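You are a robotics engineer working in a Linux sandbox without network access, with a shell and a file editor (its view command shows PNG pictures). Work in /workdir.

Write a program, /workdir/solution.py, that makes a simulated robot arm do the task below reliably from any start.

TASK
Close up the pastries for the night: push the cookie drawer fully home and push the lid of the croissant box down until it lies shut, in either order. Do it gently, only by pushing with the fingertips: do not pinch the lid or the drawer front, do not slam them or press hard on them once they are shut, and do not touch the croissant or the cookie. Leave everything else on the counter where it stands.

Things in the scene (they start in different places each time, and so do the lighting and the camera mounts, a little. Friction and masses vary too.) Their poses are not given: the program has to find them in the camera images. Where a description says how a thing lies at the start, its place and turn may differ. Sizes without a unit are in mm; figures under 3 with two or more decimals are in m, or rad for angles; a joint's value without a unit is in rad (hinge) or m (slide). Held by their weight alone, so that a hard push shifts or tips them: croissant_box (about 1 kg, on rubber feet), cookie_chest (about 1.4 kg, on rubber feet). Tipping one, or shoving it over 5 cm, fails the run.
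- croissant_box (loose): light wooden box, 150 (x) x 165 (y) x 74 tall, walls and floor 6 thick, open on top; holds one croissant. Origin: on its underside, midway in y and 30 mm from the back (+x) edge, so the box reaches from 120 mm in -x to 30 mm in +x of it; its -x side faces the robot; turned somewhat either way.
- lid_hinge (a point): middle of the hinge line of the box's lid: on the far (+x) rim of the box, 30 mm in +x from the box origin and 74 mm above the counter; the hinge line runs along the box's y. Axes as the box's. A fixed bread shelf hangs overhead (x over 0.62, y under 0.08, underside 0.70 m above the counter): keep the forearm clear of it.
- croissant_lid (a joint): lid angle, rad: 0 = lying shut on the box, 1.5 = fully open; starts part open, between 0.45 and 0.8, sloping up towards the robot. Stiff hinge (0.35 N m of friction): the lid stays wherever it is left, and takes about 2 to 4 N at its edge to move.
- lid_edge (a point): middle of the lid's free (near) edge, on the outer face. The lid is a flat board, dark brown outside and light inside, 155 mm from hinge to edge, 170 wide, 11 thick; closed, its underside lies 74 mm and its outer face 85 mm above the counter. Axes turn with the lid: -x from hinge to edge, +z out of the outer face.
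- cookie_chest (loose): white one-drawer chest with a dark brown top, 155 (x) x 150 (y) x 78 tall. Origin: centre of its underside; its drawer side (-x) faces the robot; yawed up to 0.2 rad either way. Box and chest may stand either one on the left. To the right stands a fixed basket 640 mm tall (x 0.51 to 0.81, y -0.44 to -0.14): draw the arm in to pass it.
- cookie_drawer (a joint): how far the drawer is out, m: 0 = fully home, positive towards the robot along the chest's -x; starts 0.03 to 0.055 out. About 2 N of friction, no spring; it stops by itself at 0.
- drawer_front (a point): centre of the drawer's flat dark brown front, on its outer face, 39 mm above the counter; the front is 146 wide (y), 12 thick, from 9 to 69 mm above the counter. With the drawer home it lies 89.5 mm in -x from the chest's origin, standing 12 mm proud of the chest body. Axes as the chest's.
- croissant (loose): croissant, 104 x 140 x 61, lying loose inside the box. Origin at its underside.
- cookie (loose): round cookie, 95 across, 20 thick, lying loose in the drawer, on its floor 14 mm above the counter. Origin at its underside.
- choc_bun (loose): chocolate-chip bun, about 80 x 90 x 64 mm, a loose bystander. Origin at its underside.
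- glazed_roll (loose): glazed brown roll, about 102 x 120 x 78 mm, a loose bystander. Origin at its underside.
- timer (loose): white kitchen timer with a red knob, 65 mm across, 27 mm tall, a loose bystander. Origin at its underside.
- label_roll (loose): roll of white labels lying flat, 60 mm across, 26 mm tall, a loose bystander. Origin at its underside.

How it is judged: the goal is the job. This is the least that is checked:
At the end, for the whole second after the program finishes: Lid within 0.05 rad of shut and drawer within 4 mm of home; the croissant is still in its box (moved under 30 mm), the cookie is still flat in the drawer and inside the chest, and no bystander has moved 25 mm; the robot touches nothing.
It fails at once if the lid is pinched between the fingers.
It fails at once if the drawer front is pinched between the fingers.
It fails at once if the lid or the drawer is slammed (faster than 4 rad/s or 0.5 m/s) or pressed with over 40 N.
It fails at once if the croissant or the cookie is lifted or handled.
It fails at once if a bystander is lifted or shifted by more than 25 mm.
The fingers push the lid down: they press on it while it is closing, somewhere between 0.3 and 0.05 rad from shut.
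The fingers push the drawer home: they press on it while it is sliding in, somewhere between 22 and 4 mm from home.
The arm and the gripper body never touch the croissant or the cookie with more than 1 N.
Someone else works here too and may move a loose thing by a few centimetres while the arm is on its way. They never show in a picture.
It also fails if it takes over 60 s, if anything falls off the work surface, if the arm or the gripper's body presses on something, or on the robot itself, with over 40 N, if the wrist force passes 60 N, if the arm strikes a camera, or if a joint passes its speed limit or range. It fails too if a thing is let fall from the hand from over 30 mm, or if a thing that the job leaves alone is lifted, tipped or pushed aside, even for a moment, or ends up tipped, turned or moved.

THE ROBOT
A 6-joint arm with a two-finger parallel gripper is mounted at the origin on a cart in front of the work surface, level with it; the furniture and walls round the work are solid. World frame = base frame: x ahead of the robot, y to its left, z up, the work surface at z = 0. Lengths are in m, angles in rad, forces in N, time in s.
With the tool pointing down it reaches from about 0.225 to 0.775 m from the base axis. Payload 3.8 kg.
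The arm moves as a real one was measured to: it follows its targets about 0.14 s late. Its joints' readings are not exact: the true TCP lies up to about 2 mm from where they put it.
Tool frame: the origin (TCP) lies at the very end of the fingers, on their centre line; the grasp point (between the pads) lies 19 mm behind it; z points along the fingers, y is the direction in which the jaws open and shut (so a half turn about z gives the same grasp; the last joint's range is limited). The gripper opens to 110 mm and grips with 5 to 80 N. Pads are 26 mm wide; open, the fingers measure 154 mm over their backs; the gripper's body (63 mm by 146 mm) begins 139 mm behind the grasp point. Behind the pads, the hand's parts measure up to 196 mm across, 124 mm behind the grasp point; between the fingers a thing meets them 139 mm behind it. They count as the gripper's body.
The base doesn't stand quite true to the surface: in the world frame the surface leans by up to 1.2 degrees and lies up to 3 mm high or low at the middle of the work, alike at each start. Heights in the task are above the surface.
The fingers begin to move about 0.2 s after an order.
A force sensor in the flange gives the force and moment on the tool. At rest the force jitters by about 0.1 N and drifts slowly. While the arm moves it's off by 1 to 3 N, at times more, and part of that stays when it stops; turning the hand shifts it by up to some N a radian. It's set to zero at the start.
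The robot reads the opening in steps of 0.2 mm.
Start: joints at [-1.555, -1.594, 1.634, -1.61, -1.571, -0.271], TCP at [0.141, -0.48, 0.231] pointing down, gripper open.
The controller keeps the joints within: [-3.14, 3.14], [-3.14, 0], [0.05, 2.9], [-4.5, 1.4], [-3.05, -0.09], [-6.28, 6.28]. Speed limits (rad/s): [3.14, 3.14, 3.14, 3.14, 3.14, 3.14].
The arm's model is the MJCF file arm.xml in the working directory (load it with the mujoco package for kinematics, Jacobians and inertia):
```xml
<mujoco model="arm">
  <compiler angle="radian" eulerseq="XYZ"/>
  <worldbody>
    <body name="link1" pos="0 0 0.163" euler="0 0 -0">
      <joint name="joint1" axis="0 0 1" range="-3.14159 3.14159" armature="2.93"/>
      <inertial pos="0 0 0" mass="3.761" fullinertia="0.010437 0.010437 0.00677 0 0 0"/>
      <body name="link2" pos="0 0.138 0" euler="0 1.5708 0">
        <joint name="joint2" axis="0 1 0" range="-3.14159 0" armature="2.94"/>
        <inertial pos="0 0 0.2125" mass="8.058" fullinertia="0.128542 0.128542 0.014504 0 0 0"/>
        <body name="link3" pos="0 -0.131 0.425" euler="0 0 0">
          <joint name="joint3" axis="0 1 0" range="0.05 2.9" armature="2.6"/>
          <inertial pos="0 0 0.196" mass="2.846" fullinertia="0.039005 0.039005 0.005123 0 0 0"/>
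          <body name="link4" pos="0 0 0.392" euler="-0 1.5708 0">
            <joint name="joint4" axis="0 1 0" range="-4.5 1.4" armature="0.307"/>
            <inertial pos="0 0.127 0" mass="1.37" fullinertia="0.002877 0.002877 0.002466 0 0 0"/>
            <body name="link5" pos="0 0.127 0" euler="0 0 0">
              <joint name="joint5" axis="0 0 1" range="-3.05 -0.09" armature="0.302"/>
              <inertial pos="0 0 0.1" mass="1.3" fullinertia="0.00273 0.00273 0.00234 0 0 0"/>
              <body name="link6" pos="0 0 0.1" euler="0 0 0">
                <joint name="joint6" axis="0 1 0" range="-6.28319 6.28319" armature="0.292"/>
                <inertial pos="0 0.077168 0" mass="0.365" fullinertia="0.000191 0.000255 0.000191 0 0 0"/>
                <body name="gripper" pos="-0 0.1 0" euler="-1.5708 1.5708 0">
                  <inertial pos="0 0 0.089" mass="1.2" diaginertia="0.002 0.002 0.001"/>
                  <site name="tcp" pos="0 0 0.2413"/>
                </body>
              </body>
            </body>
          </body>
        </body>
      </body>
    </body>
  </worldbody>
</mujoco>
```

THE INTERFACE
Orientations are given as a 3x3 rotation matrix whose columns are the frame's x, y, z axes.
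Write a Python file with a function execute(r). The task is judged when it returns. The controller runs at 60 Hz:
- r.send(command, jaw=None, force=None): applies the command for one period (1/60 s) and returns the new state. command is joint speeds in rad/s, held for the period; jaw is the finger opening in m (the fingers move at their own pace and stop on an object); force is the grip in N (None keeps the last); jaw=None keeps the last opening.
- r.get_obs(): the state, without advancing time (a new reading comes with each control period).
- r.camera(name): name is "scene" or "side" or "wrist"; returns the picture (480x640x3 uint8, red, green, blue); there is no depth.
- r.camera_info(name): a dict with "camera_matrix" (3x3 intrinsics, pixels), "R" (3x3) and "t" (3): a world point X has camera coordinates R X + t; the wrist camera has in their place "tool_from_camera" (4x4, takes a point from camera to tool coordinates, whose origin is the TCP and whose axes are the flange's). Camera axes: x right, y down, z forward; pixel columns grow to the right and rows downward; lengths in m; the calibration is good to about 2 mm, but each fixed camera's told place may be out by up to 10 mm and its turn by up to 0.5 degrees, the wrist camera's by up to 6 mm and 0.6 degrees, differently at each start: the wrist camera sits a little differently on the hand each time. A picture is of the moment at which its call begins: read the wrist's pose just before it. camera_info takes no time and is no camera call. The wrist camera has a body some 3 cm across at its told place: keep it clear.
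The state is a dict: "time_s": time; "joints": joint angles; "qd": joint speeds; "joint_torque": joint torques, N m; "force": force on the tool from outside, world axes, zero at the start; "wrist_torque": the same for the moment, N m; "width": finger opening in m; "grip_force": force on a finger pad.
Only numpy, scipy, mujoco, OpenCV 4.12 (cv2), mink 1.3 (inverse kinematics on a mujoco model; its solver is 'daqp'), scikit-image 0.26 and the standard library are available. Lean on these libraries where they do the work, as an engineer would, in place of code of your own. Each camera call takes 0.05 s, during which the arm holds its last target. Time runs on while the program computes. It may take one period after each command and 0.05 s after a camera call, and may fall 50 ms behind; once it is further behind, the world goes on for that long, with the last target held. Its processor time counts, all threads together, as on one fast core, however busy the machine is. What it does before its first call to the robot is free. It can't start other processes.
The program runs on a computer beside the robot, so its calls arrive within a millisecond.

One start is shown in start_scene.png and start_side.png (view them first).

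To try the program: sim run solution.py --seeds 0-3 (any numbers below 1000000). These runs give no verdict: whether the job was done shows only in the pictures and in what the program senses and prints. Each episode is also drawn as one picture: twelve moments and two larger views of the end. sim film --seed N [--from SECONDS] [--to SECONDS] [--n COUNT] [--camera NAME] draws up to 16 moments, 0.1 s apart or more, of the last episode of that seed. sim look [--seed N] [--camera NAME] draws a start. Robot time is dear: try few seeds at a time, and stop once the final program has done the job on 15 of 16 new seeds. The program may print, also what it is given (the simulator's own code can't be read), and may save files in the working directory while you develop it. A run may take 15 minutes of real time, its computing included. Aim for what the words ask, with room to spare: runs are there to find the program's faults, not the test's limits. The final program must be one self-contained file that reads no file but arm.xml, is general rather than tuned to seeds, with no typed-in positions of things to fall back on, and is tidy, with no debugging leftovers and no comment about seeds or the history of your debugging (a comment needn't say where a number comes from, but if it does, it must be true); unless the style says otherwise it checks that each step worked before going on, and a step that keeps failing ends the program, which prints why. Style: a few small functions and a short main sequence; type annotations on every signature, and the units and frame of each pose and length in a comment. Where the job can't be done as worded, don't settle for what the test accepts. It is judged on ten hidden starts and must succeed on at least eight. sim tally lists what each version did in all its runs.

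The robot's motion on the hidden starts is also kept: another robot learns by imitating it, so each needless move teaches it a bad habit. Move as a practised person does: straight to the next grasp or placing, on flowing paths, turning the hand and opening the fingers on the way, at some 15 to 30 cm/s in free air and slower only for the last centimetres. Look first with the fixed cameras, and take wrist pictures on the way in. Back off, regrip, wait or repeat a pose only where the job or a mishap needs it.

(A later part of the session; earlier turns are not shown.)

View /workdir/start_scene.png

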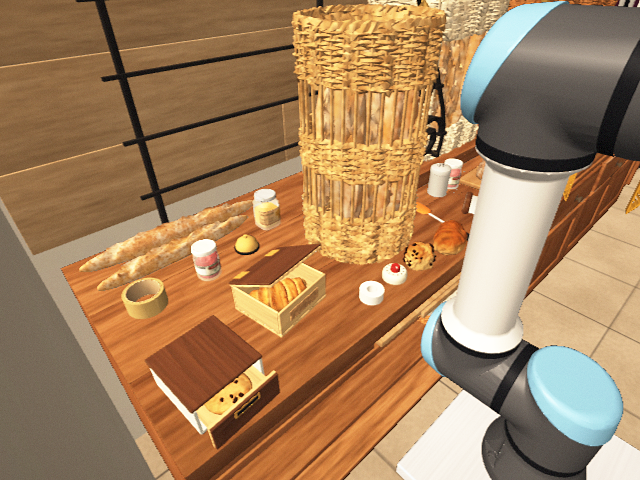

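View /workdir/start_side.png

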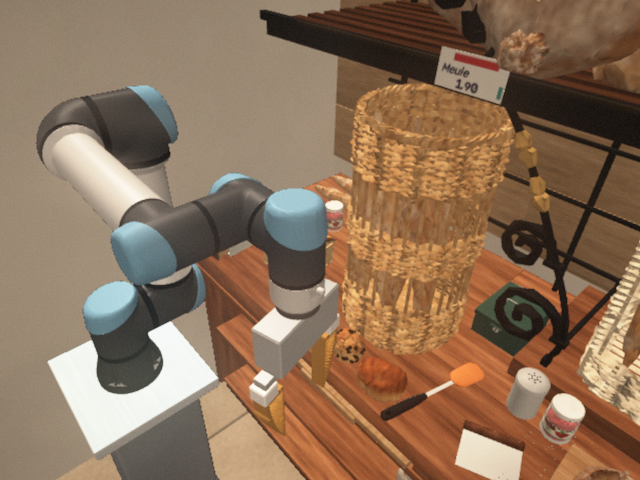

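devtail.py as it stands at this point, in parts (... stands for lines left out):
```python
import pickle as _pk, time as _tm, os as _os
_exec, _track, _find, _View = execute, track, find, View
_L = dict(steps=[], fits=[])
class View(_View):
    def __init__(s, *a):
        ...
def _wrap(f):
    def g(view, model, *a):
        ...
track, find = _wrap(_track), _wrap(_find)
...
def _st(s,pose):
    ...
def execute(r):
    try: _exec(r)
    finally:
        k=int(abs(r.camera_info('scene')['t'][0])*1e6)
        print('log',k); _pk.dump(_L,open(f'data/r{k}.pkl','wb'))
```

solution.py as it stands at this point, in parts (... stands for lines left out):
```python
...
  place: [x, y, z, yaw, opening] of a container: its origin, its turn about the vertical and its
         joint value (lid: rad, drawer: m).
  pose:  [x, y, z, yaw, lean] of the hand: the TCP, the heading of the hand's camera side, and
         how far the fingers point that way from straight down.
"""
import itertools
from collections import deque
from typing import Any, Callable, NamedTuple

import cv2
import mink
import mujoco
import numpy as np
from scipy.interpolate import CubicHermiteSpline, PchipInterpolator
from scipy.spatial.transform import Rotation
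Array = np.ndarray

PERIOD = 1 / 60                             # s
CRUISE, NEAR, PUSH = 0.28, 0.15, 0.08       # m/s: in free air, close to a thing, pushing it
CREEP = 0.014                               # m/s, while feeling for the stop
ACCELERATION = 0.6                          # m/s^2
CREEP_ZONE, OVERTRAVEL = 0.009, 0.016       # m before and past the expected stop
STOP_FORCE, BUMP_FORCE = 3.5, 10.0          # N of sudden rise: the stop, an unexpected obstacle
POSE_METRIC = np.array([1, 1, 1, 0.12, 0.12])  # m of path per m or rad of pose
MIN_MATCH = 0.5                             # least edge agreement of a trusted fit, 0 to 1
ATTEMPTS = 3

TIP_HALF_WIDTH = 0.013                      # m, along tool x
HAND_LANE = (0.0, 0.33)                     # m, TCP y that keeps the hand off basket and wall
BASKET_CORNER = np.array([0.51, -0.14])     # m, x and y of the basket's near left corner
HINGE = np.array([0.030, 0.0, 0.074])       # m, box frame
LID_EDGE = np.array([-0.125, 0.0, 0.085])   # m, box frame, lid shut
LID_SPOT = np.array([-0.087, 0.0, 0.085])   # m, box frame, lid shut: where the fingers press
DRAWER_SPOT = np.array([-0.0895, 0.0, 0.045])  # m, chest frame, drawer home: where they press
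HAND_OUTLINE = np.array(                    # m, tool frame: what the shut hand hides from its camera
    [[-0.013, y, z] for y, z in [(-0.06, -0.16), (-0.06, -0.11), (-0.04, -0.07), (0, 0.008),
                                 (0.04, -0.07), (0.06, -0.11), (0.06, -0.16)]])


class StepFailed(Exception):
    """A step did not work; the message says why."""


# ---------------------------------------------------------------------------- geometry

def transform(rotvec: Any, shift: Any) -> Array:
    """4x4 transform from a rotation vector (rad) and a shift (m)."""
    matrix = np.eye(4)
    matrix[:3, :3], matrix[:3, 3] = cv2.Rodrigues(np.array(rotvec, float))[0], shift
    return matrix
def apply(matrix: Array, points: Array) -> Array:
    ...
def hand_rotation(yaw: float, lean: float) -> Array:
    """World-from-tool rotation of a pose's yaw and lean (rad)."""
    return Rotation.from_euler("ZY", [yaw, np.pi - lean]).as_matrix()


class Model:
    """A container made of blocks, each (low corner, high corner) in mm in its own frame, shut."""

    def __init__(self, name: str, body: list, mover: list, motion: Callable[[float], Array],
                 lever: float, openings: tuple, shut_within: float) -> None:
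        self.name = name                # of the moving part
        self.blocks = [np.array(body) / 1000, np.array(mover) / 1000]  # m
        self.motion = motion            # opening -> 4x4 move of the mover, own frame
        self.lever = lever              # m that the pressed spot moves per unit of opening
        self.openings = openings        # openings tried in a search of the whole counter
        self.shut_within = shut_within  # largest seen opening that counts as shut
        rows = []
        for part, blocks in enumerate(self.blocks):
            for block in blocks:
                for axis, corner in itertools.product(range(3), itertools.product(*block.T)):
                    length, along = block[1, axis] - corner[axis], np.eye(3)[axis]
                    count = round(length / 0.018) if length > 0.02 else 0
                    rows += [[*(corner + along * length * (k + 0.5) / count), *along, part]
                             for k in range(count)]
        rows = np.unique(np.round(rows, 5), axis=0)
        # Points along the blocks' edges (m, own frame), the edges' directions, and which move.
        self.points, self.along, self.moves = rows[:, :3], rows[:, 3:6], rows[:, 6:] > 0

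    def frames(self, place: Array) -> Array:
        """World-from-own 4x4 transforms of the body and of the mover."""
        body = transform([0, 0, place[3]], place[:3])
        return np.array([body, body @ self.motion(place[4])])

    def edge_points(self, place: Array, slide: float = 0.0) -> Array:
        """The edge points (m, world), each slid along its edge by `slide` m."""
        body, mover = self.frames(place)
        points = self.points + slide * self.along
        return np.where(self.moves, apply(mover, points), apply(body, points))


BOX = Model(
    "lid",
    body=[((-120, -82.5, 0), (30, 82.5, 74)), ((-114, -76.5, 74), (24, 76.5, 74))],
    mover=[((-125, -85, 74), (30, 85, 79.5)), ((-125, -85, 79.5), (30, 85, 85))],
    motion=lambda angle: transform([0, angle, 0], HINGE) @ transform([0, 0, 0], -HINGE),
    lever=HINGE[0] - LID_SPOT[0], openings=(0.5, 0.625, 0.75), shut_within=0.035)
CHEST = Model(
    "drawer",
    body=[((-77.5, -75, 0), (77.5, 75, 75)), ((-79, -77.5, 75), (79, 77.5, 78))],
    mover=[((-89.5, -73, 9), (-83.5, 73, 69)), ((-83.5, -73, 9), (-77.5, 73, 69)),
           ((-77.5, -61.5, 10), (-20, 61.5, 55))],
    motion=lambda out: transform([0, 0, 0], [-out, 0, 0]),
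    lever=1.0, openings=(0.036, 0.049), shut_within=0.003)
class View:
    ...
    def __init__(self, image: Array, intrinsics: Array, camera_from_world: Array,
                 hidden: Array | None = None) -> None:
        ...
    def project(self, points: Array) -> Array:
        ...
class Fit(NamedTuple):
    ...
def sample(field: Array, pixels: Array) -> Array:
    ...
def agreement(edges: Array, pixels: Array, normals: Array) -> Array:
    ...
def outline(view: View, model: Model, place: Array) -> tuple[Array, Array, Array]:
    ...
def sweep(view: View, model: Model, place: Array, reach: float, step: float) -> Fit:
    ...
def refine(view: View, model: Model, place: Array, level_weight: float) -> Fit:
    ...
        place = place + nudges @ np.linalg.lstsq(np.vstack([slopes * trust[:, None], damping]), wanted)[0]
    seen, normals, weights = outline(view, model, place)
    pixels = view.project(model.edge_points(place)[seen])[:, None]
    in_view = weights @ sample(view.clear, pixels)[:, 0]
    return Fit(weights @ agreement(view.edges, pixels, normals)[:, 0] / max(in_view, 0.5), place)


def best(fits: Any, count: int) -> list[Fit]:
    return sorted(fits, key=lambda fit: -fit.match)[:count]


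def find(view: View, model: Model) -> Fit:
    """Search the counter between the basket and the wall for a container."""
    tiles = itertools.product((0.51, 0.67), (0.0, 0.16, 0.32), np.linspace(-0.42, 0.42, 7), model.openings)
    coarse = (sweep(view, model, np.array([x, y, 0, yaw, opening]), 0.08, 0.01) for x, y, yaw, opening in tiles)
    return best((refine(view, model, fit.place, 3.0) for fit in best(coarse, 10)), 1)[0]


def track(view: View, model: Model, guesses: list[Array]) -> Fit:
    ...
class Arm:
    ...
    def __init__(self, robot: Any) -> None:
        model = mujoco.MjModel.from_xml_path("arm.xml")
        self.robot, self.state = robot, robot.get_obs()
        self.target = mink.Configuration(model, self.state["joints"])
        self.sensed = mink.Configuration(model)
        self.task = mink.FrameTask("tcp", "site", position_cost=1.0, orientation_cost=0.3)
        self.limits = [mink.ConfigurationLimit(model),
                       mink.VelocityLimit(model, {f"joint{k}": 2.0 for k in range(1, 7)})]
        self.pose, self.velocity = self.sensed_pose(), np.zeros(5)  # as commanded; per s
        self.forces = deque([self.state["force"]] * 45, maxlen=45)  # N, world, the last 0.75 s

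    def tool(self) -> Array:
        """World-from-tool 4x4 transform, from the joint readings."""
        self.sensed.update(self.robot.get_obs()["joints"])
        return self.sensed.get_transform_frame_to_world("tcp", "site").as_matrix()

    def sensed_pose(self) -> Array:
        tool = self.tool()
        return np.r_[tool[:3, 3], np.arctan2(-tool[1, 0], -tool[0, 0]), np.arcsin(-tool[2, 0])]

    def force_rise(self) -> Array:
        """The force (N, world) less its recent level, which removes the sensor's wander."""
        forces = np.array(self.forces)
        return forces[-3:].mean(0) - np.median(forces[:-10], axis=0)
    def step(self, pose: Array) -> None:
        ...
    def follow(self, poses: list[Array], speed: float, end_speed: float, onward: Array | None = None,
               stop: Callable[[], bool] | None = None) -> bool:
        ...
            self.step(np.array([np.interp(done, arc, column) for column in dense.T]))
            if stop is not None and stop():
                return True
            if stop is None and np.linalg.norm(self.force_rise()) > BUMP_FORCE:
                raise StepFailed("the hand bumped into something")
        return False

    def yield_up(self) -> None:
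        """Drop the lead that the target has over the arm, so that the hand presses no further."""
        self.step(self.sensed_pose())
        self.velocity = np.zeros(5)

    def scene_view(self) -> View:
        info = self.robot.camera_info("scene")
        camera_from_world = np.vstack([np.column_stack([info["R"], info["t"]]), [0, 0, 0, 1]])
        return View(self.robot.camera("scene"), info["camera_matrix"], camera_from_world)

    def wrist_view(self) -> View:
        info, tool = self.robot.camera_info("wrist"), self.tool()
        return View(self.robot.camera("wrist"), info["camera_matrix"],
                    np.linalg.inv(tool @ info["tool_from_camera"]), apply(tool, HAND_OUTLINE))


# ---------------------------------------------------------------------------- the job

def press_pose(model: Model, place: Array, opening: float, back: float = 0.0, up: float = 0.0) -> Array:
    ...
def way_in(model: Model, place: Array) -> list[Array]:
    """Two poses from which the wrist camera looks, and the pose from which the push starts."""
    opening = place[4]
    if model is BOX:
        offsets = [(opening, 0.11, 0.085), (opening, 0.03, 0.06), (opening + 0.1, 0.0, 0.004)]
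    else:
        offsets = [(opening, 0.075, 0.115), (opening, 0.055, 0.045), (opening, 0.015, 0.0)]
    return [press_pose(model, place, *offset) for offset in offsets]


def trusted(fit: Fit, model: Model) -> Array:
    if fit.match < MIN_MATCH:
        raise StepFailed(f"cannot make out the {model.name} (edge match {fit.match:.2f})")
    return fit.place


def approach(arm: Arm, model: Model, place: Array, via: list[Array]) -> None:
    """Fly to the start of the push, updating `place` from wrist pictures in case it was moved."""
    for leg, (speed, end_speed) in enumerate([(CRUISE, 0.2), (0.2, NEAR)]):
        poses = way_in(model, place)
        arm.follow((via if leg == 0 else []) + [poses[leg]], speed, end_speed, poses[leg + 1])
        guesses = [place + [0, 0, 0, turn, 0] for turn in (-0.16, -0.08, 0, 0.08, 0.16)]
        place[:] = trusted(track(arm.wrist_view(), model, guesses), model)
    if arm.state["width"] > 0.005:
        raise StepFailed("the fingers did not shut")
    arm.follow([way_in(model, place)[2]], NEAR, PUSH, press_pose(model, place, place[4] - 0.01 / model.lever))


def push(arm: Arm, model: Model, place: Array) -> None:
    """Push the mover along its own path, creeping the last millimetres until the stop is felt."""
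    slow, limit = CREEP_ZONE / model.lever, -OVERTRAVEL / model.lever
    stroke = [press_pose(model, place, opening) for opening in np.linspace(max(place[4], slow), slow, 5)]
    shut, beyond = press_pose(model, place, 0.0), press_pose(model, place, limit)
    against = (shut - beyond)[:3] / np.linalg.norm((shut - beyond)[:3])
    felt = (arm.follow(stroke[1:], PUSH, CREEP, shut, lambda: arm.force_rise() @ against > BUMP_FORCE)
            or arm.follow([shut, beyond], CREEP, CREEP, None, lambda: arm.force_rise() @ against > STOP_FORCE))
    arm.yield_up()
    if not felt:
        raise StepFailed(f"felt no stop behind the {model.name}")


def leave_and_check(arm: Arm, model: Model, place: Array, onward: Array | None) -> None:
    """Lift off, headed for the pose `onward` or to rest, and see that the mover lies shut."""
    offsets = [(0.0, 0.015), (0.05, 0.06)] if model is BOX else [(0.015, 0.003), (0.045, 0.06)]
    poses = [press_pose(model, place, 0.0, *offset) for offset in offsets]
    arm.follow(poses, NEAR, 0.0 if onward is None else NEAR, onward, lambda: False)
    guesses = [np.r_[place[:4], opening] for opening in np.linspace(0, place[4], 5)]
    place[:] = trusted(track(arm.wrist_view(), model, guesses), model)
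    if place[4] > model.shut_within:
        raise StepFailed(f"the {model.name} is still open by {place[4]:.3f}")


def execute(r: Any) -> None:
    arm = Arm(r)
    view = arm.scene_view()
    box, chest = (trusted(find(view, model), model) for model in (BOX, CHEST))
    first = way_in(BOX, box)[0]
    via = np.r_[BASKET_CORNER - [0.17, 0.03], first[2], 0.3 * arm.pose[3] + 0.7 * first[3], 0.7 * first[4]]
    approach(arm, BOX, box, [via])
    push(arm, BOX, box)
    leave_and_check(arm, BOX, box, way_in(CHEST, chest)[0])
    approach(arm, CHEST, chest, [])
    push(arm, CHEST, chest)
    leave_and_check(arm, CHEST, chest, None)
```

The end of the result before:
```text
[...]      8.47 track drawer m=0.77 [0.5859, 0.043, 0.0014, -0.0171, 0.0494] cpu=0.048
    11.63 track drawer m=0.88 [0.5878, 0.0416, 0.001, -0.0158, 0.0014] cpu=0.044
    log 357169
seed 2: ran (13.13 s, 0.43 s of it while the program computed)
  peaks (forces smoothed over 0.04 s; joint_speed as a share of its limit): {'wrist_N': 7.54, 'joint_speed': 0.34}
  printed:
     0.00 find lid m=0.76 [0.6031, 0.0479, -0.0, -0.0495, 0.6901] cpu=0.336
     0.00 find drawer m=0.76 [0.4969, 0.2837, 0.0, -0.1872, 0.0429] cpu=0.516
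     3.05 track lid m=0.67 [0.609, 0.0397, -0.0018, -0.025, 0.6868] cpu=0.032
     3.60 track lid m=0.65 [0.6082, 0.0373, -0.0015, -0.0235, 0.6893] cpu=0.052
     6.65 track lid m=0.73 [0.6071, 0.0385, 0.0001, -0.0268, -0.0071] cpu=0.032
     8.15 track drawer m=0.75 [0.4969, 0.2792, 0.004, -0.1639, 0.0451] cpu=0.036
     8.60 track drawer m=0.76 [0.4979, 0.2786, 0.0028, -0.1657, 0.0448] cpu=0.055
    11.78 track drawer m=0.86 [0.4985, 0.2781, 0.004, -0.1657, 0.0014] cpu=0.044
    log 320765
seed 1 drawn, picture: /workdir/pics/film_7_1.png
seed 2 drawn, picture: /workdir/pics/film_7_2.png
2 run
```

```bash
cd /workdir; python -c "import matplotlib; print('mpl')"; cat > pl.py <<'E'
import pickle,sys,numpy as np,cv2
def panel(t,Y,lo,hi,name,w=1500,h=210):
    im=np.full((h,w,3),255,np.uint8)
    for s in range(int(t[-1])+1): x=int(s/t[-1]*w);cv2.line(im,(x,0),(x,h),(225,)*3);cv2.putText(im,str(s),(x,h-3),0,.4,0)
    for g in np.linspace(lo,hi,7): y=int((hi-g)/(hi-lo)*h);cv2.line(im,(0,y),(w,y),(225,)*3);cv2.putText(im,f'{g:.2f}',(0,y+10),0,.35,0)
    for y,c in zip(Y.T,[(0,0,255),(0,160,0),(255,0,0)]): cv2.polylines(im,[np.c_[t/t[-1]*w,(hi-y)/(hi-lo)*h].astype(np.int32)],False,c)
    cv2.putText(im,name,(50,15),0,.5,0);return im
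P=[]
for k in sys.argv[1:]:
    L=np.array(pickle.load(open(f'data/r{k}.pkl','rb'))['steps']);t=L[:,0]
    v=np.linalg.norm(L[3:,6:9]-L[:-3,6:9],axis=1)/(t[3:]-t[:-3])
    P+=[panel(t,L[:,6:9],0,.6,k+' pos'),panel(t[3:],v[:,None],0,.36,'speed'),panel(t,L[:,11:14]-np.median(L[:,11:14],0),-9,9,'force'),panel(t,L[:,14:17],-9,9,'rise')]
cv2.imwrite('m.png',np.vstack(P))
E
python pl.py 357169 320765
```

View /workdir/m.png

View /workdir/pics/film_7_1.png

```text
Traceback (most recent call last):
  File "<string>", line 1, in <module>
    import matplotlib; print('mpl')
    ^^^^^^^^^^^^^^^^^
ModuleNotFoundError: No module named 'matplotlib'
```

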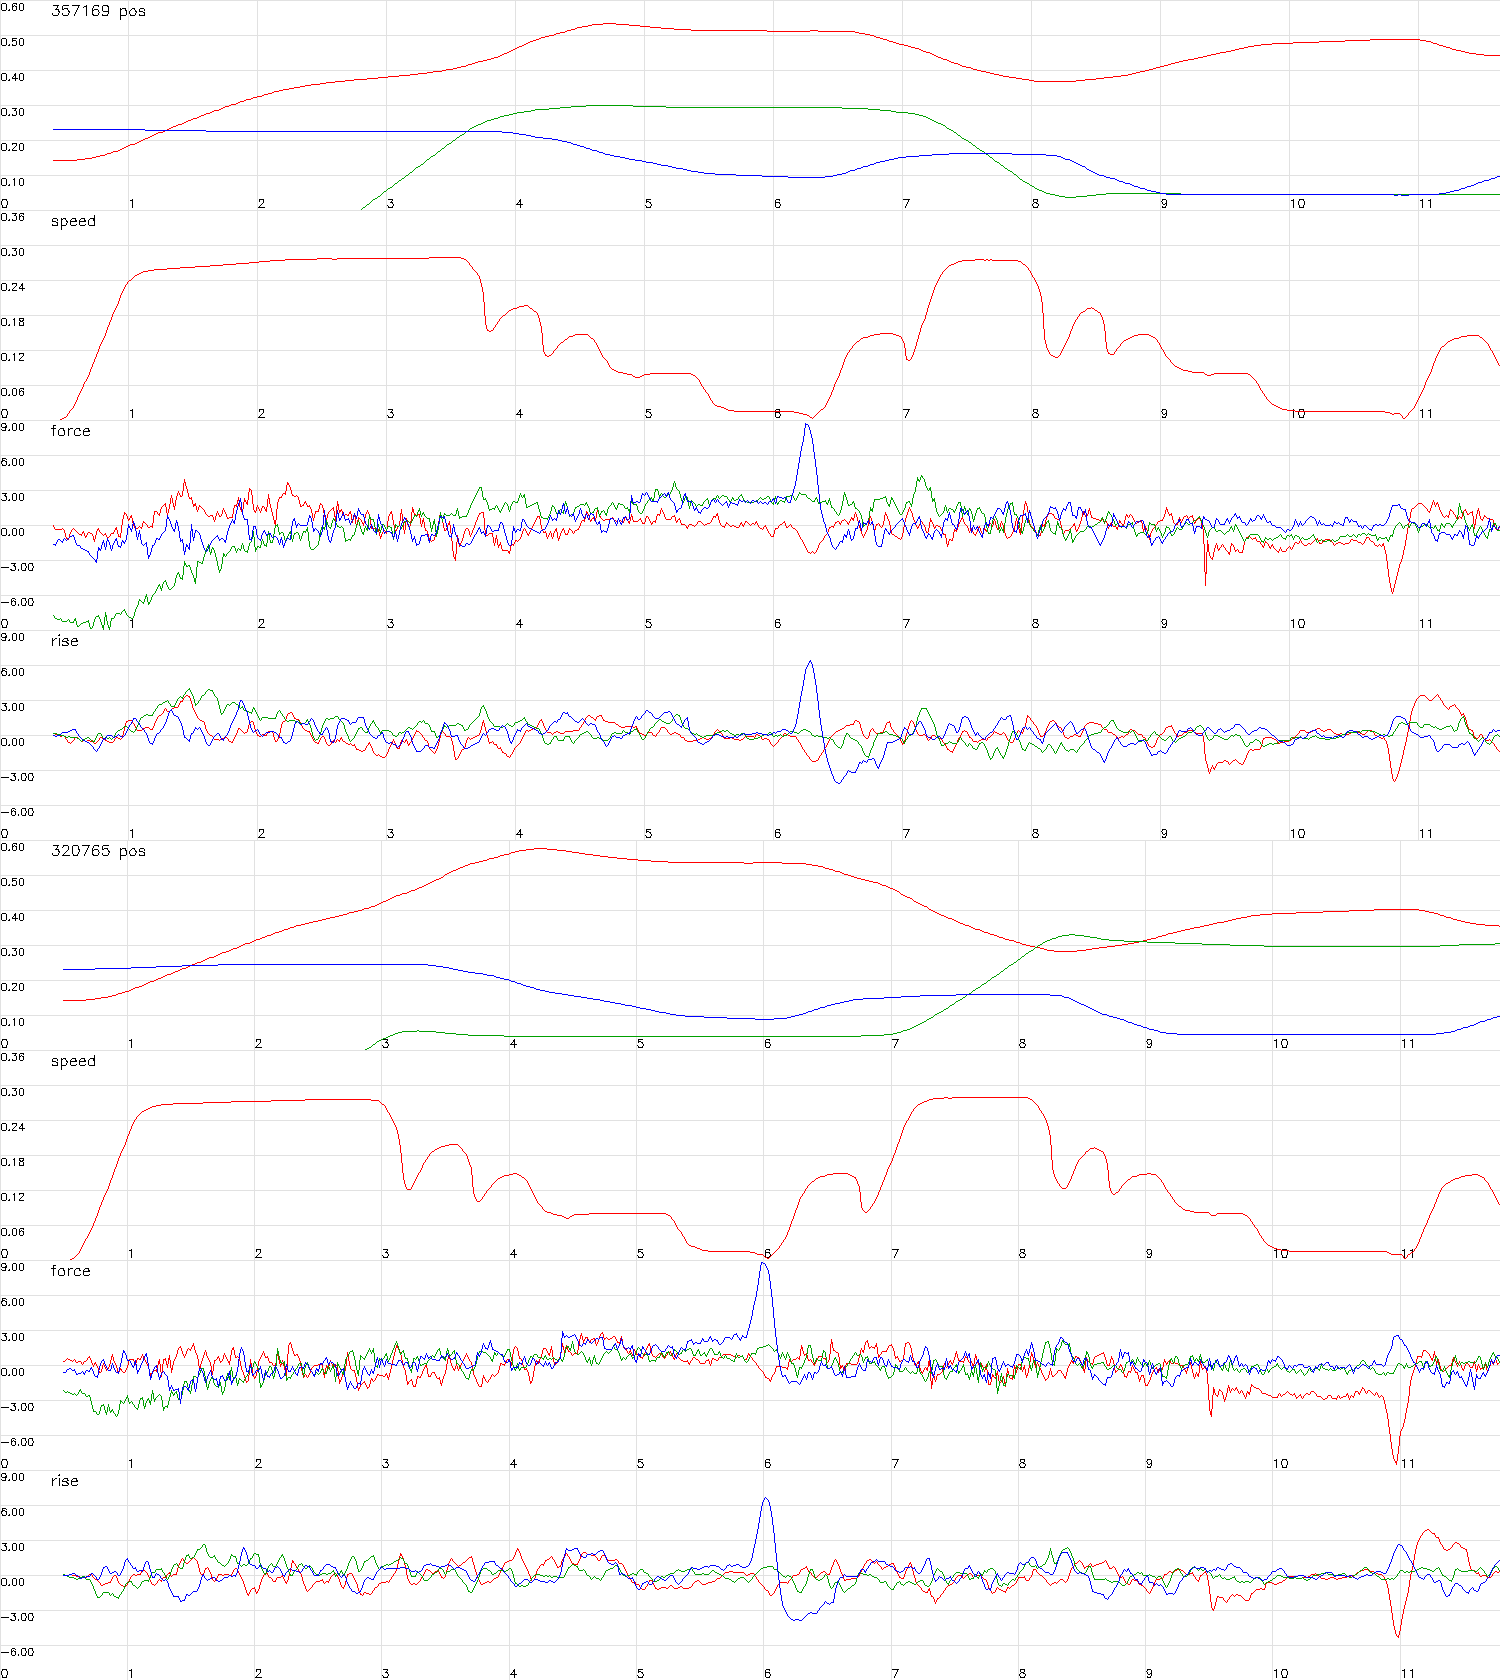

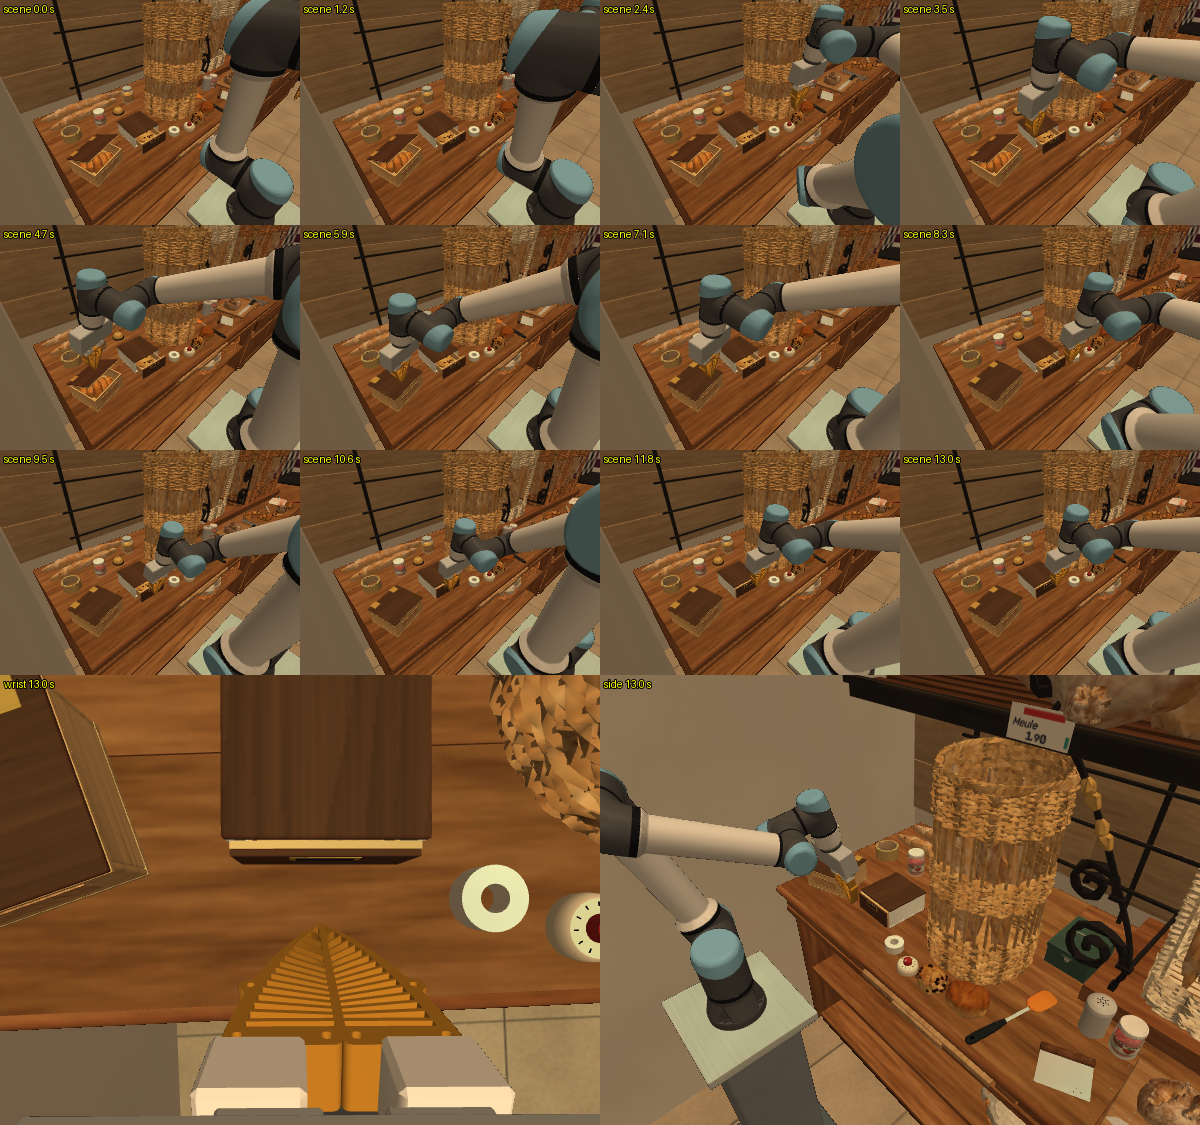

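```bash
cd /workdir; cat > ov.py <<'E'
import pickle,sys,numpy as np,cv2
import solution as s
rows=[]
for k in sys.argv[1:]:
    L=pickle.load(open(f'data/r{k}.pkl','rb'));row=[]
    for t,a,n,g,(q,p) in L['fits'][2:]:
        v=s.View(*a);m=s.BOX if n=='lid' else s.CHEST;im=a[0].copy()
        for u in v.project(m.edge_points(p)[s.outline(v,m,p)[0]]): cv2.circle(im,tuple(u.round().astype(int)),1,(0,255,255),-1)
        cv2.polylines(im,[v.project(a[3]).astype(np.int32)],True,(255,0,0));cv2.putText(im,f'{t:.1f} {q:.2f}',(5,20),0,.6,(255,255,255));row.append(im[:400])
    row+=[row[0]*0]*(-len(row)%3);rows+=[np.hstack(row[i:i+3]) for i in range(0,len(row),3)]
cv2.imwrite('m.png',np.vstack(rows)[...,::-1])
E
python ov.py 357169 320765
cat > st.py <<'E'
import pickle,sys,numpy as np,glob,os
import solution as s
np.set_printoptions(precision=1,suppress=True)
for f in sorted(glob.glob('data/r*.pkl'),key=os.path.getmtime):
    L=pickle.load(open(f,'rb'));S=np.array(L['steps']);F=L['fits'];out=[f]
    if len(F)!=8: print(f,'irregular');continue
    for m,a,b in((s.BOX,F[3],F[4]),(s.CHEST,F[6],F[7])):
        p=a[4][1];W=S[(S[:,0]>a[0])&(S[:,0]<b[0])];shut=s.press_pose(m,p,0);d=(s.press_pose(m,p,-.001)-shut)[:3];d/=np.linalg.norm(d)
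        i=np.argmax(W[:,6:9]@d);out+=[m.name,'past %.1f'%((W[i,6:9]-shut[:3])@d*1e3),'peak %.1f'%(-W[:,14:17]@d).max(),'dpos',(b[4][1]-p)[:3]*1e3,'open %.4f'%b[4][1][4]]
    print(*out)
E
python st.py
```

View /workdir/m.png

```text
data/r357169.pkl lid past 0.6 peak 6.2 dpos [ 0.1  0.3 -0.7] open 0.0206 drawer past 4.7 peak 4.0 dpos [ 1.8 -1.4 -0.4] open 0.0014
data/r320765.pkl lid past -1.3 peak 6.5 dpos [-1.1  1.3  1.6] open -0.0071 drawer past 5.2 peak 5.3 dpos [ 0.7 -0.5  1.2] open 0.0014
```

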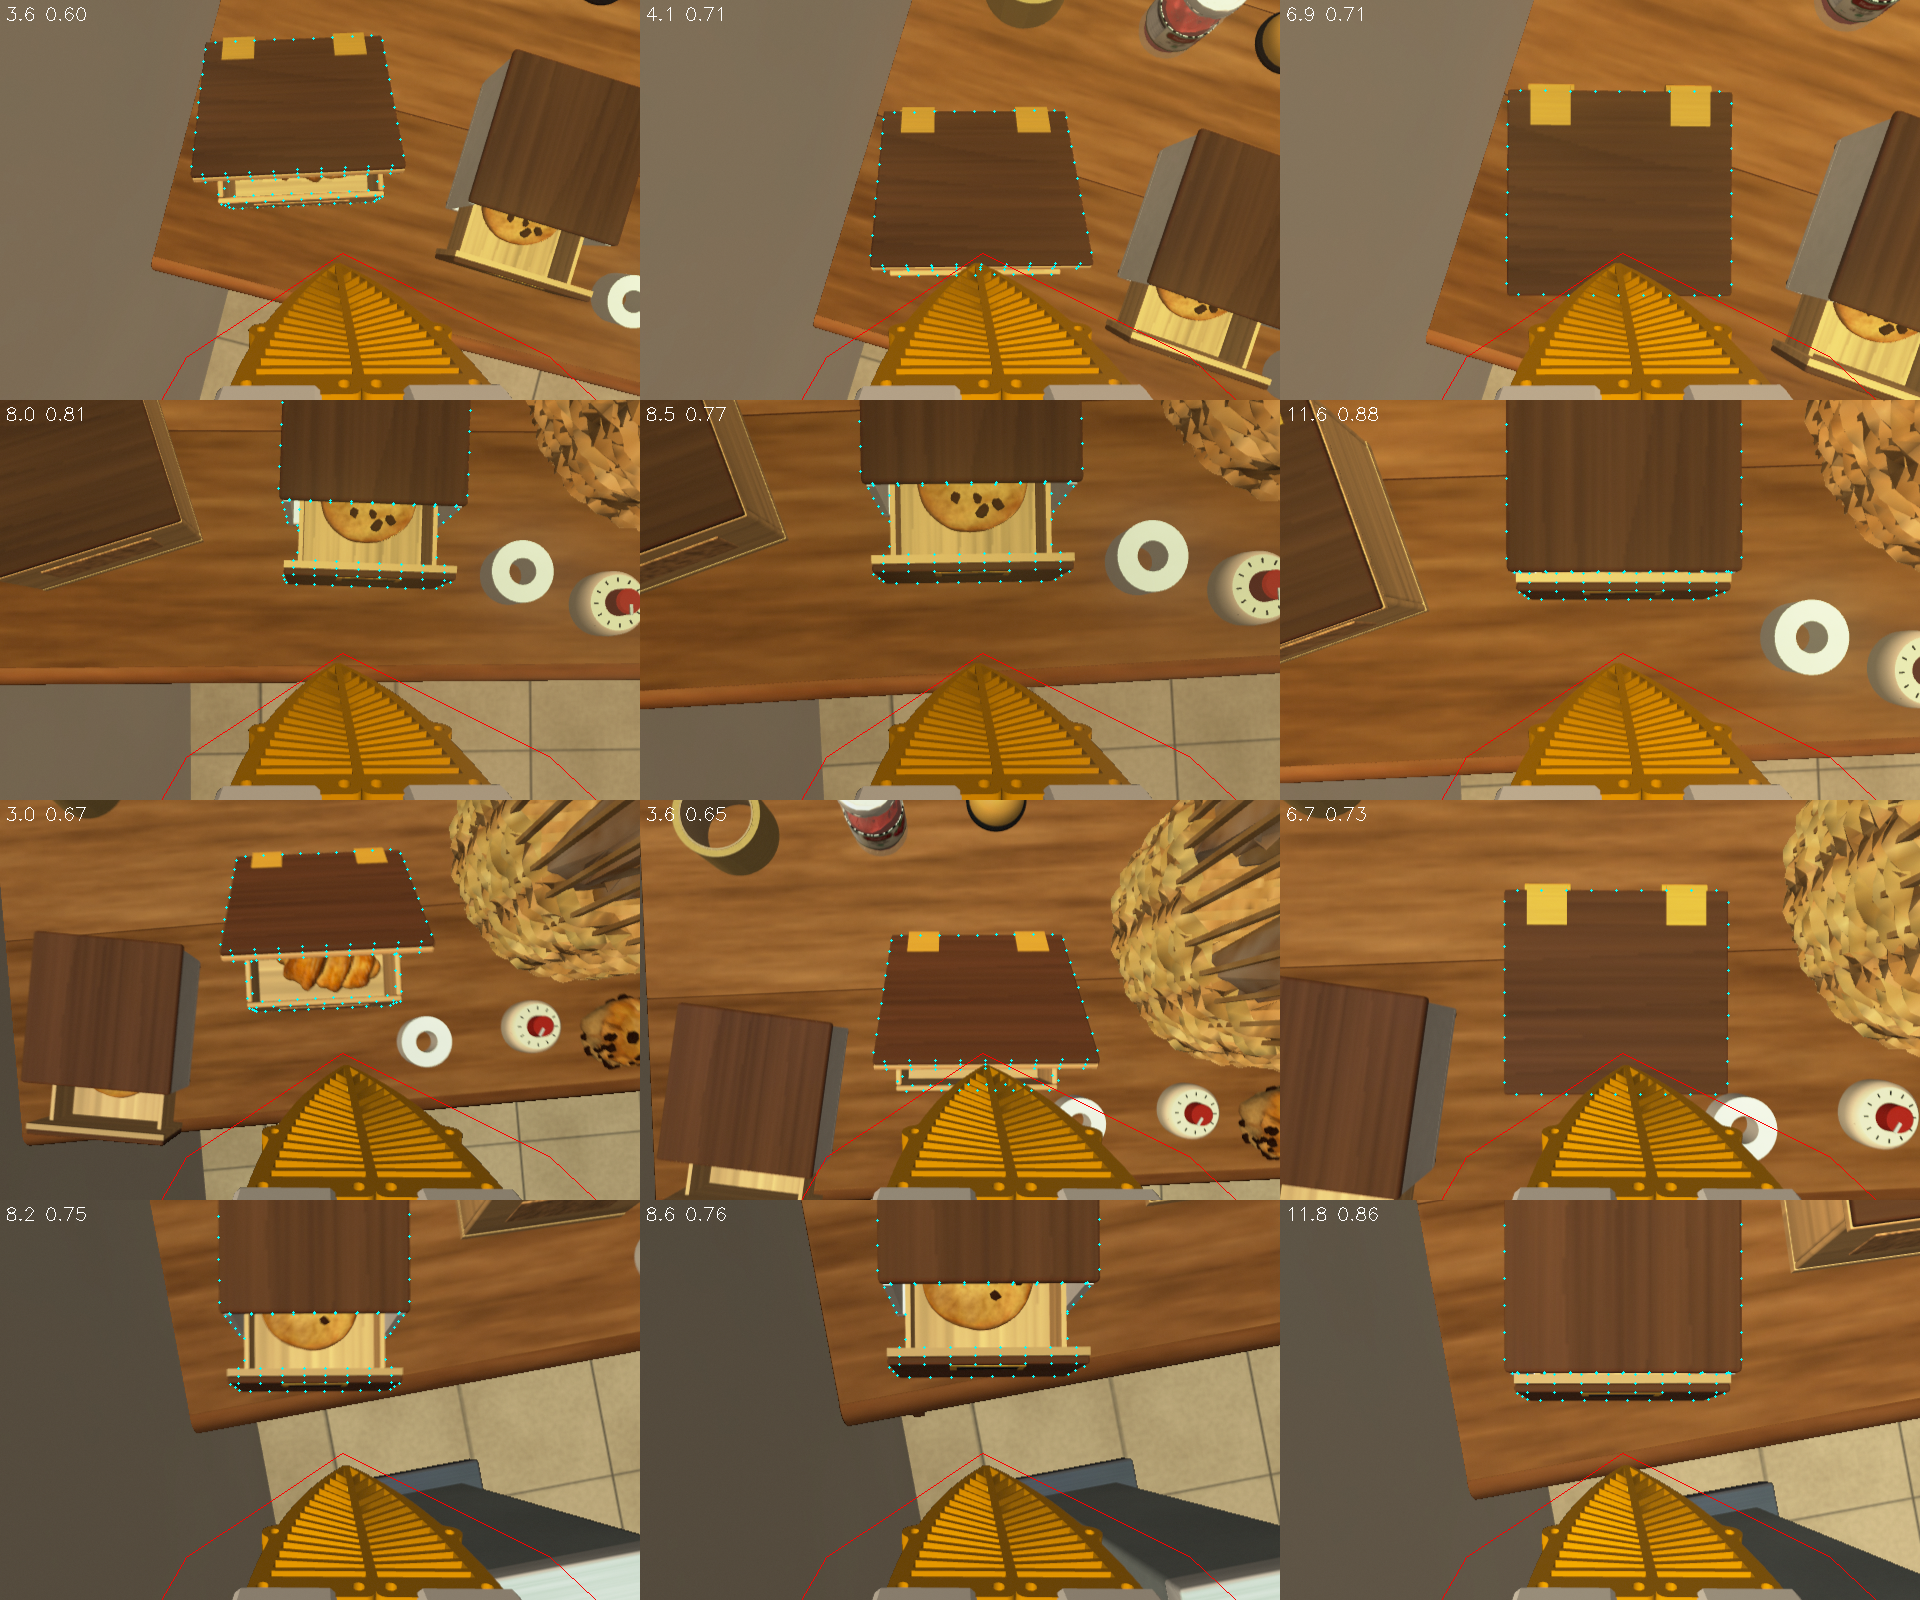

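```bash
cd /workdir; cat > ed.py <<'E'
s=open('solution.py').read()
def rep(a,b):
    global s
    assert s.count(a)==1,a
    s=s.replace(a,b)
rep("from typing import Any, Callable, NamedTuple","from typing import Any, Callable, Iterable, NamedTuple")
rep("STOP_FORCE, BUMP_FORCE = 3.5, 10.0          # N of sudden rise: the stop, an unexpected obstacle",
    "BUMP_FORCE = 10.0                           # N of sudden rise that halts any fast move")
rep("TIP_HALF_WIDTH = 0.013                      # m, along tool x","TIP_HALF_WIDTH = 0.010                      # m, along tool x")
rep("0.0, 0.045])","0.0, 0.048])")
rep('''# ---------------------------------------------------------------------------- geometry''','''class LostSight(StepFailed):
    """A picture does not show a container where it was looked for."""


# ---------------------------------------------------------------------------- geometry''')
rep("lever: float, openings: tuple, shut_within: float) -> None:","lever: float, openings: tuple, stop_force: float, shut_within: float) -> None:")
rep("        self.shut_within = shut_within ","        self.stop_force = stop_force    # N of rise over the sliding friction that means the stop\n        self.shut_within = shut_within ")
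rep("shut_within=0.035","stop_force=4.5, shut_within=0.05")
rep("shut_within=0.003","stop_force=3.5, shut_within=0.0035")
rep('''def best(fits: Any, count: int) -> list[Fit]:
''','''def best(fits: Iterable[Fit], count: int) -> list[Fit]:
    """The `count` fits that match best, the best first."""
''')
rep('''def find(view: View, model: Model) -> Fit:
    """Search the counter between the basket and the wall for a container."""
    tiles = itertools.product((0.51, 0.67), (0.0, 0.16, 0.32), np.linspace(-0.42, 0.42, 7), model.openings)''',
'''def find(view: View, model: Model, openings: Iterable[float]) -> Fit:
    """Search the reachable counter between the basket and the wall, in tiles 0.16 m square."""
    tiles = itertools.product((0.51, 0.67), (0.0, 0.16, 0.32), np.linspace(-0.42, 0.42, 7), openings)''')
rep("# openings tried in a search of the whole counter","# a few values that span the openings at the start")
rep("def yield_up(","def halt(")
rep("        self.pose, self.velocity = self.sensed_pose(), np.zeros(5)  # as commanded; per s","        self.pose, self.velocity = self.sensed_pose(), np.zeros(5)  # commanded pose, its rate per s")
rep("    def sensed_pose(self) -> Array:\n",'    def sensed_pose(self) -> Array:\n        """The hand\'s pose, from the joint readings."""\n')
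rep("    def scene_view(self) -> View:\n",'    def scene_view(self) -> View:\n        """A picture from the fixed camera that overlooks the counter."""\n')
rep("    def wrist_view(self) -> View:\n",'    def wrist_view(self) -> View:\n        """A picture from the hand, with the fingers masked out."""\n')
rep("(opening + 0.1, 0.0, 0.004)","(opening, 0.0, 0.018)")
s=s[:s.index("def trusted(")]+'''def trusted(fit: Fit, model: Model) -> Array:
    """The fit's place, provided that the model really matches the picture."""
    if fit.match < MIN_MATCH:
        raise LostSight(f"cannot make out the {model.name} (edge match {fit.match:.2f})")
    return fit.place


def pass_basket(arm: Arm, onward: Array) -> None:
    """Swing round the basket with the arm drawn in, turning the hand towards the pose `onward`."""
    via = np.r_[BASKET_CORNER - [0.17, 0.03], onward[2], 0.3 * arm.pose[3:] + 0.7 * onward[3:]]
    arm.follow([via], CRUISE, CRUISE, onward)


def approach(arm: Arm, model: Model, place: Array) -> None:
    """Fly to the start of the push, updating `place` from wrist pictures in case it was moved."""
    for leg, (speed, end_speed) in enumerate([(CRUISE, 0.2), (0.2, NEAR)]):  # m/s
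        poses = way_in(model, place)
        arm.follow([poses[leg]], speed, end_speed, poses[leg + 1])
        guesses = [place + [0, 0, 0, turn, 0] for turn in (-0.16, -0.08, 0, 0.08, 0.16)]
        place[:] = trusted(track(arm.wrist_view(), model, guesses), model)
    if arm.state["width"] > 0.005:
        raise StepFailed("the fingers did not shut")
    touching = press_pose(model, place, place[4] - 0.01 / model.lever)
    arm.follow([way_in(model, place)[2]], NEAR, PUSH, touching)


def push(arm: Arm, model: Model, place: Array) -> bool:
    """Push the mover along its own path, creeping the last millimetres. True if a stop was felt."""
    slow, limit = CREEP_ZONE / model.lever, -OVERTRAVEL / model.lever
    stroke = [press_pose(model, place, opening) for opening in np.linspace(max(place[4], slow), slow, 5)]
    shut, beyond = press_pose(model, place, 0.0), press_pose(model, place, limit)
    against = (shut - beyond)[:3] / np.linalg.norm((shut - beyond)[:3])
    felt = (arm.follow(stroke[1:], PUSH, CREEP, shut, lambda: arm.force_rise() @ against > BUMP_FORCE)
            or arm.follow([shut, beyond], CREEP, CREEP, None, lambda: arm.force_rise() @ against > model.stop_force))
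    arm.halt()
    return felt


def leave(arm: Arm, model: Model, place: Array, onward: Array | None) -> None:
    """Lift off, headed for the pose `onward` or to rest, and update `place` from a wrist picture."""
    offsets = [(0.0, 0.015), (0.05, 0.06)] if model is BOX else [(0.015, 0.003), (0.045, 0.06)]  # m back, m up
    opening = max(place[4], 0.0)
    poses = [arm.pose + press_pose(model, place, 0.0, *offset) - press_pose(model, place, 0.0) for offset in offsets]
    arm.follow(poses, NEAR, 0.0 if onward is None else NEAR, onward, lambda: False)
    guesses = [np.r_[place[:4], value] for value in np.linspace(0, opening, 5)]
    place[:] = trusted(track(arm.wrist_view(), model, guesses), model)


def back_off(arm: Arm, model: Model, place: Array) -> None:
    """After a mishap, draw the hand back and up to the height from which it first looks."""
    arm.halt()
    clear = arm.pose + np.r_[-0.03 * np.cos(place[3]), -0.03 * np.sin(place[3]), 0.01, 0, 0]
    high = np.r_[clear[:2], max(clear[2], way_in(model, place)[0][2]), clear[3:]]
    arm.follow([clear, high], NEAR, 0.0, None, lambda: False)


def close(arm: Arm, model: Model, place: Array, onward: Array | None) -> None:
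    """Push one container shut, until its stop has been felt and it is seen to be shut."""
    for _ in range(ATTEMPTS):
        try:
            approach(arm, model, place)
            felt = push(arm, model, place)
            leave(arm, model, place, onward)
            if felt and place[4] <= model.shut_within:
                return
            raise StepFailed(f"stop felt: {felt}; opening seen: {place[4]:.3f}")
        except StepFailed as failure:
            print(f"closing the {model.name} went wrong: {failure}")
            back_off(arm, model, place)
            if isinstance(failure, LostSight):
                fit = find(arm.scene_view(), model, (0.0, *model.openings))
                place[:] = fit.place if fit.match >= MIN_MATCH else place
    raise StepFailed(f"the {model.name} is not known to be shut after {ATTEMPTS} attempts")


def execute(r: Any) -> None:
    """The lid goes first: once it is down, nothing tall stands beside the hand's way to the drawer."""
    arm = Arm(r)
    try:
        view = arm.scene_view()
        box, chest = (trusted(find(view, model, model.openings), model) for model in (BOX, CHEST))
        pass_basket(arm, way_in(BOX, box)[0])
        close(arm, BOX, box, way_in(CHEST, chest)[0])
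        close(arm, CHEST, chest, None)
        print("the lid and the drawer are shut")
    except StepFailed as failure:
        arm.halt()
        print(f"giving up: {failure}")
'''
open('solution.py','w').write(s)
E
python ed.py; cat solution.py devtail.py > dev.py; sim run dev.py --seeds 5-10; python st.py
```

```text
seed 5: ran (12.68 s, 0.28 s of it while the program computed)
  peaks (forces smoothed over 0.04 s; joint_speed as a share of its limit): {'wrist_N': 8.67, 'joint_speed': 0.29}
  printed:
     0.00 find lid m=0.77 [0.6257, 0.2913, 0.0001, -0.1377, 0.7814] cpu=0.219
     0.00 find drawer m=0.82 [0.6748, 0.0228, -0.0, -0.1707, 0.0445] cpu=0.346
     3.83 track lid m=0.69 [0.6204, 0.2921, 0.0027, -0.1229, 0.8074] cpu=0.043
     4.30 track lid m=0.69 [0.6196, 0.291, 0.0031, -0.121, 0.8104] cpu=0.032
     7.40 track lid m=0.74 [0.6198, 0.2924, 0.0035, -0.1234, 0.0166] cpu=0.054
     8.50 track drawer m=0.79 [0.6745, 0.024, -0.0001, -0.171, 0.0471] cpu=0.056
     8.95 track drawer m=0.73 [0.6739, 0.0239, 0.0001, -0.1687, 0.047] cpu=0.040
    11.33 track drawer m=0.87 [0.6748, 0.0231, -0.0, -0.168, 0.0012] cpu=0.060
    the lid and the drawer are shut
    log 357331
seed 6: ran (11.78 s, 0.25 s of it while the program computed)
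  peaks (forces smoothed over 0.04 s; joint_speed as a share of its limit): {'wrist_N': 9.31, 'joint_speed': 0.28}
  printed:
     0.00 find lid m=0.71 [0.6292, 0.0408, -0.0, -0.0833, 0.4955] cpu=0.248
     0.00 find drawer m=0.76 [0.528, 0.2432, 0.0001, -0.0579, 0.0311] cpu=0.464
     2.87 track lid m=0.66 [0.6142, 0.042, 0.003, -0.0563, 0.5] cpu=0.056
     3.28 track lid m=0.69 [0.6134, 0.0405, 0.0039, -0.0522, 0.5062] cpu=0.047
     6.32 track lid m=0.67 [0.6138, 0.0408, 0.0037, -0.0582, 0.0215] cpu=0.044
     7.42 track drawer m=0.74 [0.5118, 0.2418, 0.0082, -0.049, 0.0326] cpu=0.038
     7.82 track drawer m=0.73 [0.5129, 0.2424, 0.0075, -0.0491, 0.0325] cpu=0.039
    10.43 track drawer m=0.86 [0.5131, 0.2414, 0.0078, -0.0461, 0.0013] cpu=0.048
    the lid and the drawer are shut
    log 367026
seed 7: ran (12.64 s, 0.28 s of it while the program computed)
  peaks (forces smoothed over 0.04 s; joint_speed as a share of its limit): {'wrist_N': 8.77, 'joint_speed': 0.3}
  printed:
     0.00 find lid m=0.67 [0.5715, 0.3106, -0.0, 0.0541, 0.6199] cpu=0.359
     0.00 find drawer m=0.70 [0.6186, 0.1177, -0.0, 0.1262, 0.0352] cpu=0.567
     3.69 track lid m=0.62 [0.5705, 0.3167, 0.0045, 0.0975, 0.6219] cpu=0.068
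     4.17 track lid m=0.62 [0.5703, 0.315, 0.0056, 0.1019, 0.6267] cpu=0.052
     7.19 track lid m=0.58 [0.571, 0.3159, 0.0044, 0.0944, 0.0303] cpu=0.044
     8.14 track drawer m=0.73 [0.6254, 0.1236, 0.0028, 0.1499, 0.0384] cpu=0.032
     8.62 track drawer m=0.75 [0.6251, 0.1235, 0.0036, 0.1495, 0.0387] cpu=0.036
    11.29 track drawer m=0.87 [0.6263, 0.1225, 0.0034, 0.1527, 0.0011] cpu=0.040
    the lid and the drawer are shut
    log 327584
seed 8: ran (19.65 s, 0.18 s of it while the program computed)
  peaks (forces smoothed over 0.04 s; joint_speed as a share of its limit): {'wrist_N': 9.88, 'joint_speed': 0.36}
  printed:
     0.00 find lid m=0.64 [0.6806, -0.0214, -0.0, 0.136, 0.6221] cpu=0.224
     0.00 find drawer m=0.79 [0.5215, 0.2353, 0.0001, -0.0523, 0.0359] cpu=0.355
     2.77 track lid m=0.66 [0.6699, -0.0055, -0.0006, 0.1685, 0.624] cpu=0.051
     3.22 track lid m=0.69 [0.6687, -0.0069, 0.0006, 0.1764, 0.6092] cpu=0.040
     6.25 track lid m=0.64 [0.6679, -0.0066, 0.0, 0.1694, 0.0501] cpu=0.040
    closing the lid went wrong: stop felt: True; opening seen: 0.050
     7.30 track lid m=0.77 [0.6674, -0.006, 0.0014, 0.1651, -0.0027] cpu=0.032
     7.83 track lid m=0.71 [0.669, -0.0061, 0.0005, 0.166, -0.0017] cpu=0.032
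     9.97 track lid m=0.63 [0.6678, -0.0066, -0.0004, 0.1704, 0.0607] cpu=0.033
    closing the lid went wrong: stop felt: True; opening seen: 0.061
    11.02 track lid m=0.77 [0.6675, -0.0061, 0.0012, 0.1622, 0.0038] cpu=0.041
    11.57 track lid m=0.71 [0.669, -0.006, 0.0008, 0.1643, 0.0053] cpu=0.048
    13.75 track lid m=0.68 [0.6679, -0.0065, 0.0008, 0.1639, 0.0048] cpu=0.043
    15.15 track drawer m=0.70 [0.5067, 0.2479, 0.0054, -0.0396, 0.0373] cpu=0.032
    15.58 track drawer m=0.70 [0.5076, 0.2481, 0.0048, -0.0388, 0.0369] cpu=0.052
    18.30 track drawer m=0.87 [0.5086, 0.2477, 0.006, -0.0385, 0.0015] cpu=0.050
    the lid and the drawer are shut
    log 327691
seed 9: ran (12.96 s, 0.23 s of it while the program computed)
  peaks (forces smoothed over 0.04 s; joint_speed as a share of its limit): {'wrist_N': 9.67, 'joint_speed': 0.29}
  printed:
     0.00 find lid m=0.69 [0.6007, 0.3293, 0.0, 0.169, 0.6117] cpu=0.264
     0.00 find drawer m=0.79 [0.6566, 0.024, -0.0, 0.1689, 0.0402] cpu=0.438
     3.67 track lid m=0.60 [0.6014, 0.3292, 0.0055, 0.1991, 0.5966] cpu=0.040
     4.16 track lid m=0.61 [0.6007, 0.3273, 0.0067, 0.2058, 0.6026] cpu=0.048
     7.22 track lid m=0.61 [0.599, 0.328, 0.0068, 0.2041, 0.0183] cpu=0.048
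     8.53 track drawer m=0.76 [0.6655, 0.0208, 0.0018, 0.1834, 0.043] cpu=0.056
     8.99 track drawer m=0.72 [0.664, 0.0219, 0.0025, 0.1853, 0.0428] cpu=0.048
    11.61 track drawer m=0.89 [0.6647, 0.0211, 0.0037, 0.1851, 0.0009] cpu=0.032
    the lid and the drawer are shut
    log 331429
seed 10: ran (12.35 s, 0.27 s of it while the program computed)
  peaks (forces smoothed over 0.04 s; joint_speed as a share of its limit): {'wrist_N': 8.6, 'joint_speed': 0.25}
  printed:
     0.00 find lid m=0.71 [0.6891, -0.0219, -0.0, -0.0289, 0.7891] cpu=0.326
     0.00 find drawer m=0.73 [0.5489, 0.2008, 0.0001, 0.1266, 0.0508] cpu=0.518
     2.93 track lid m=0.72 [0.6851, -0.014, -0.0044, 0.0143, 0.7897] cpu=0.056
     3.42 track lid m=0.71 [0.6849, -0.0161, -0.0045, 0.0221, 0.7863] cpu=0.048
     6.38 track lid m=0.75 [0.6842, -0.015, -0.0032, 0.0181, -0.014] cpu=0.044
     7.57 track drawer m=0.78 [0.5384, 0.2093, 0.0016, 0.1585, 0.0513] cpu=0.048
     8.02 track drawer m=0.75 [0.5392, 0.2095, 0.0004, 0.1549, 0.0514] cpu=0.056
    11.00 track drawer m=0.90 [0.541, 0.2084, 0.0011, 0.1585, 0.0013] cpu=0.028
    the lid and the drawer are shut
    log 327701
seed 5 drawn, picture: /workdir/pics/film_13_5.png
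seed 6 drawn, picture: /workdir/pics/film_13_6.png
seed 7 drawn, picture: /workdir/pics/film_13_7.png
seed 8 drawn, picture: /workdir/pics/film_13_8.png
seed 9 drawn, picture: /workdir/pics/film_13_9.png
seed 10 drawn, picture: /workdir/pics/film_13_10.png
6 run
data/r357169.pkl lid past -0.4 peak 6.2 dpos [ 0.1  0.3 -0.7] open 0.0206 drawer past 1.7 peak 4.0 dpos [ 1.8 -1.4 -0.4] open 0.0014
data/r320765.pkl lid past -2.4 peak 6.5 dpos [-1.1  1.3  1.6] open -0.0071 drawer past 2.3 peak 5.3 dpos [ 0.7 -0.5  1.2] open 0.0014
data/r367026.pkl lid past 3.3 peak 7.7 dpos [ 0.4  0.3 -0.2] open 0.0215 drawer past -0.5 peak 7.0 dpos [ 0.2 -1.   0.2] open 0.0013
data/r357331.pkl lid past -2.2 peak 7.1 dpos [0.2 1.4 0.4] open 0.0166 drawer past -5.9 peak 7.1 dpos [ 1.  -0.8 -0.1] open 0.0012
data/r327584.pkl lid past 0.2 peak 7.8 dpos [ 0.8  0.9 -1.2] open 0.0303 drawer past -0.3 peak 5.5 dpos [ 1.2 -1.  -0.2] open 0.0011
data/r327691.pkl irregular
data/r327701.pkl lid past -4.2 peak 8.1 dpos [-0.7  1.1  1.3] open -0.0140 drawer past 1.4 peak 4.4 dpos [ 1.7 -1.1  0.7] open 0.0013
data/r331429.pkl lid past 1.4 peak 8.2 dpos [-1.8  0.7  0.1] open 0.0183 drawer past -2.0 peak 4.8 dpos [ 0.7 -0.9  1.2] open 0.0009
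```

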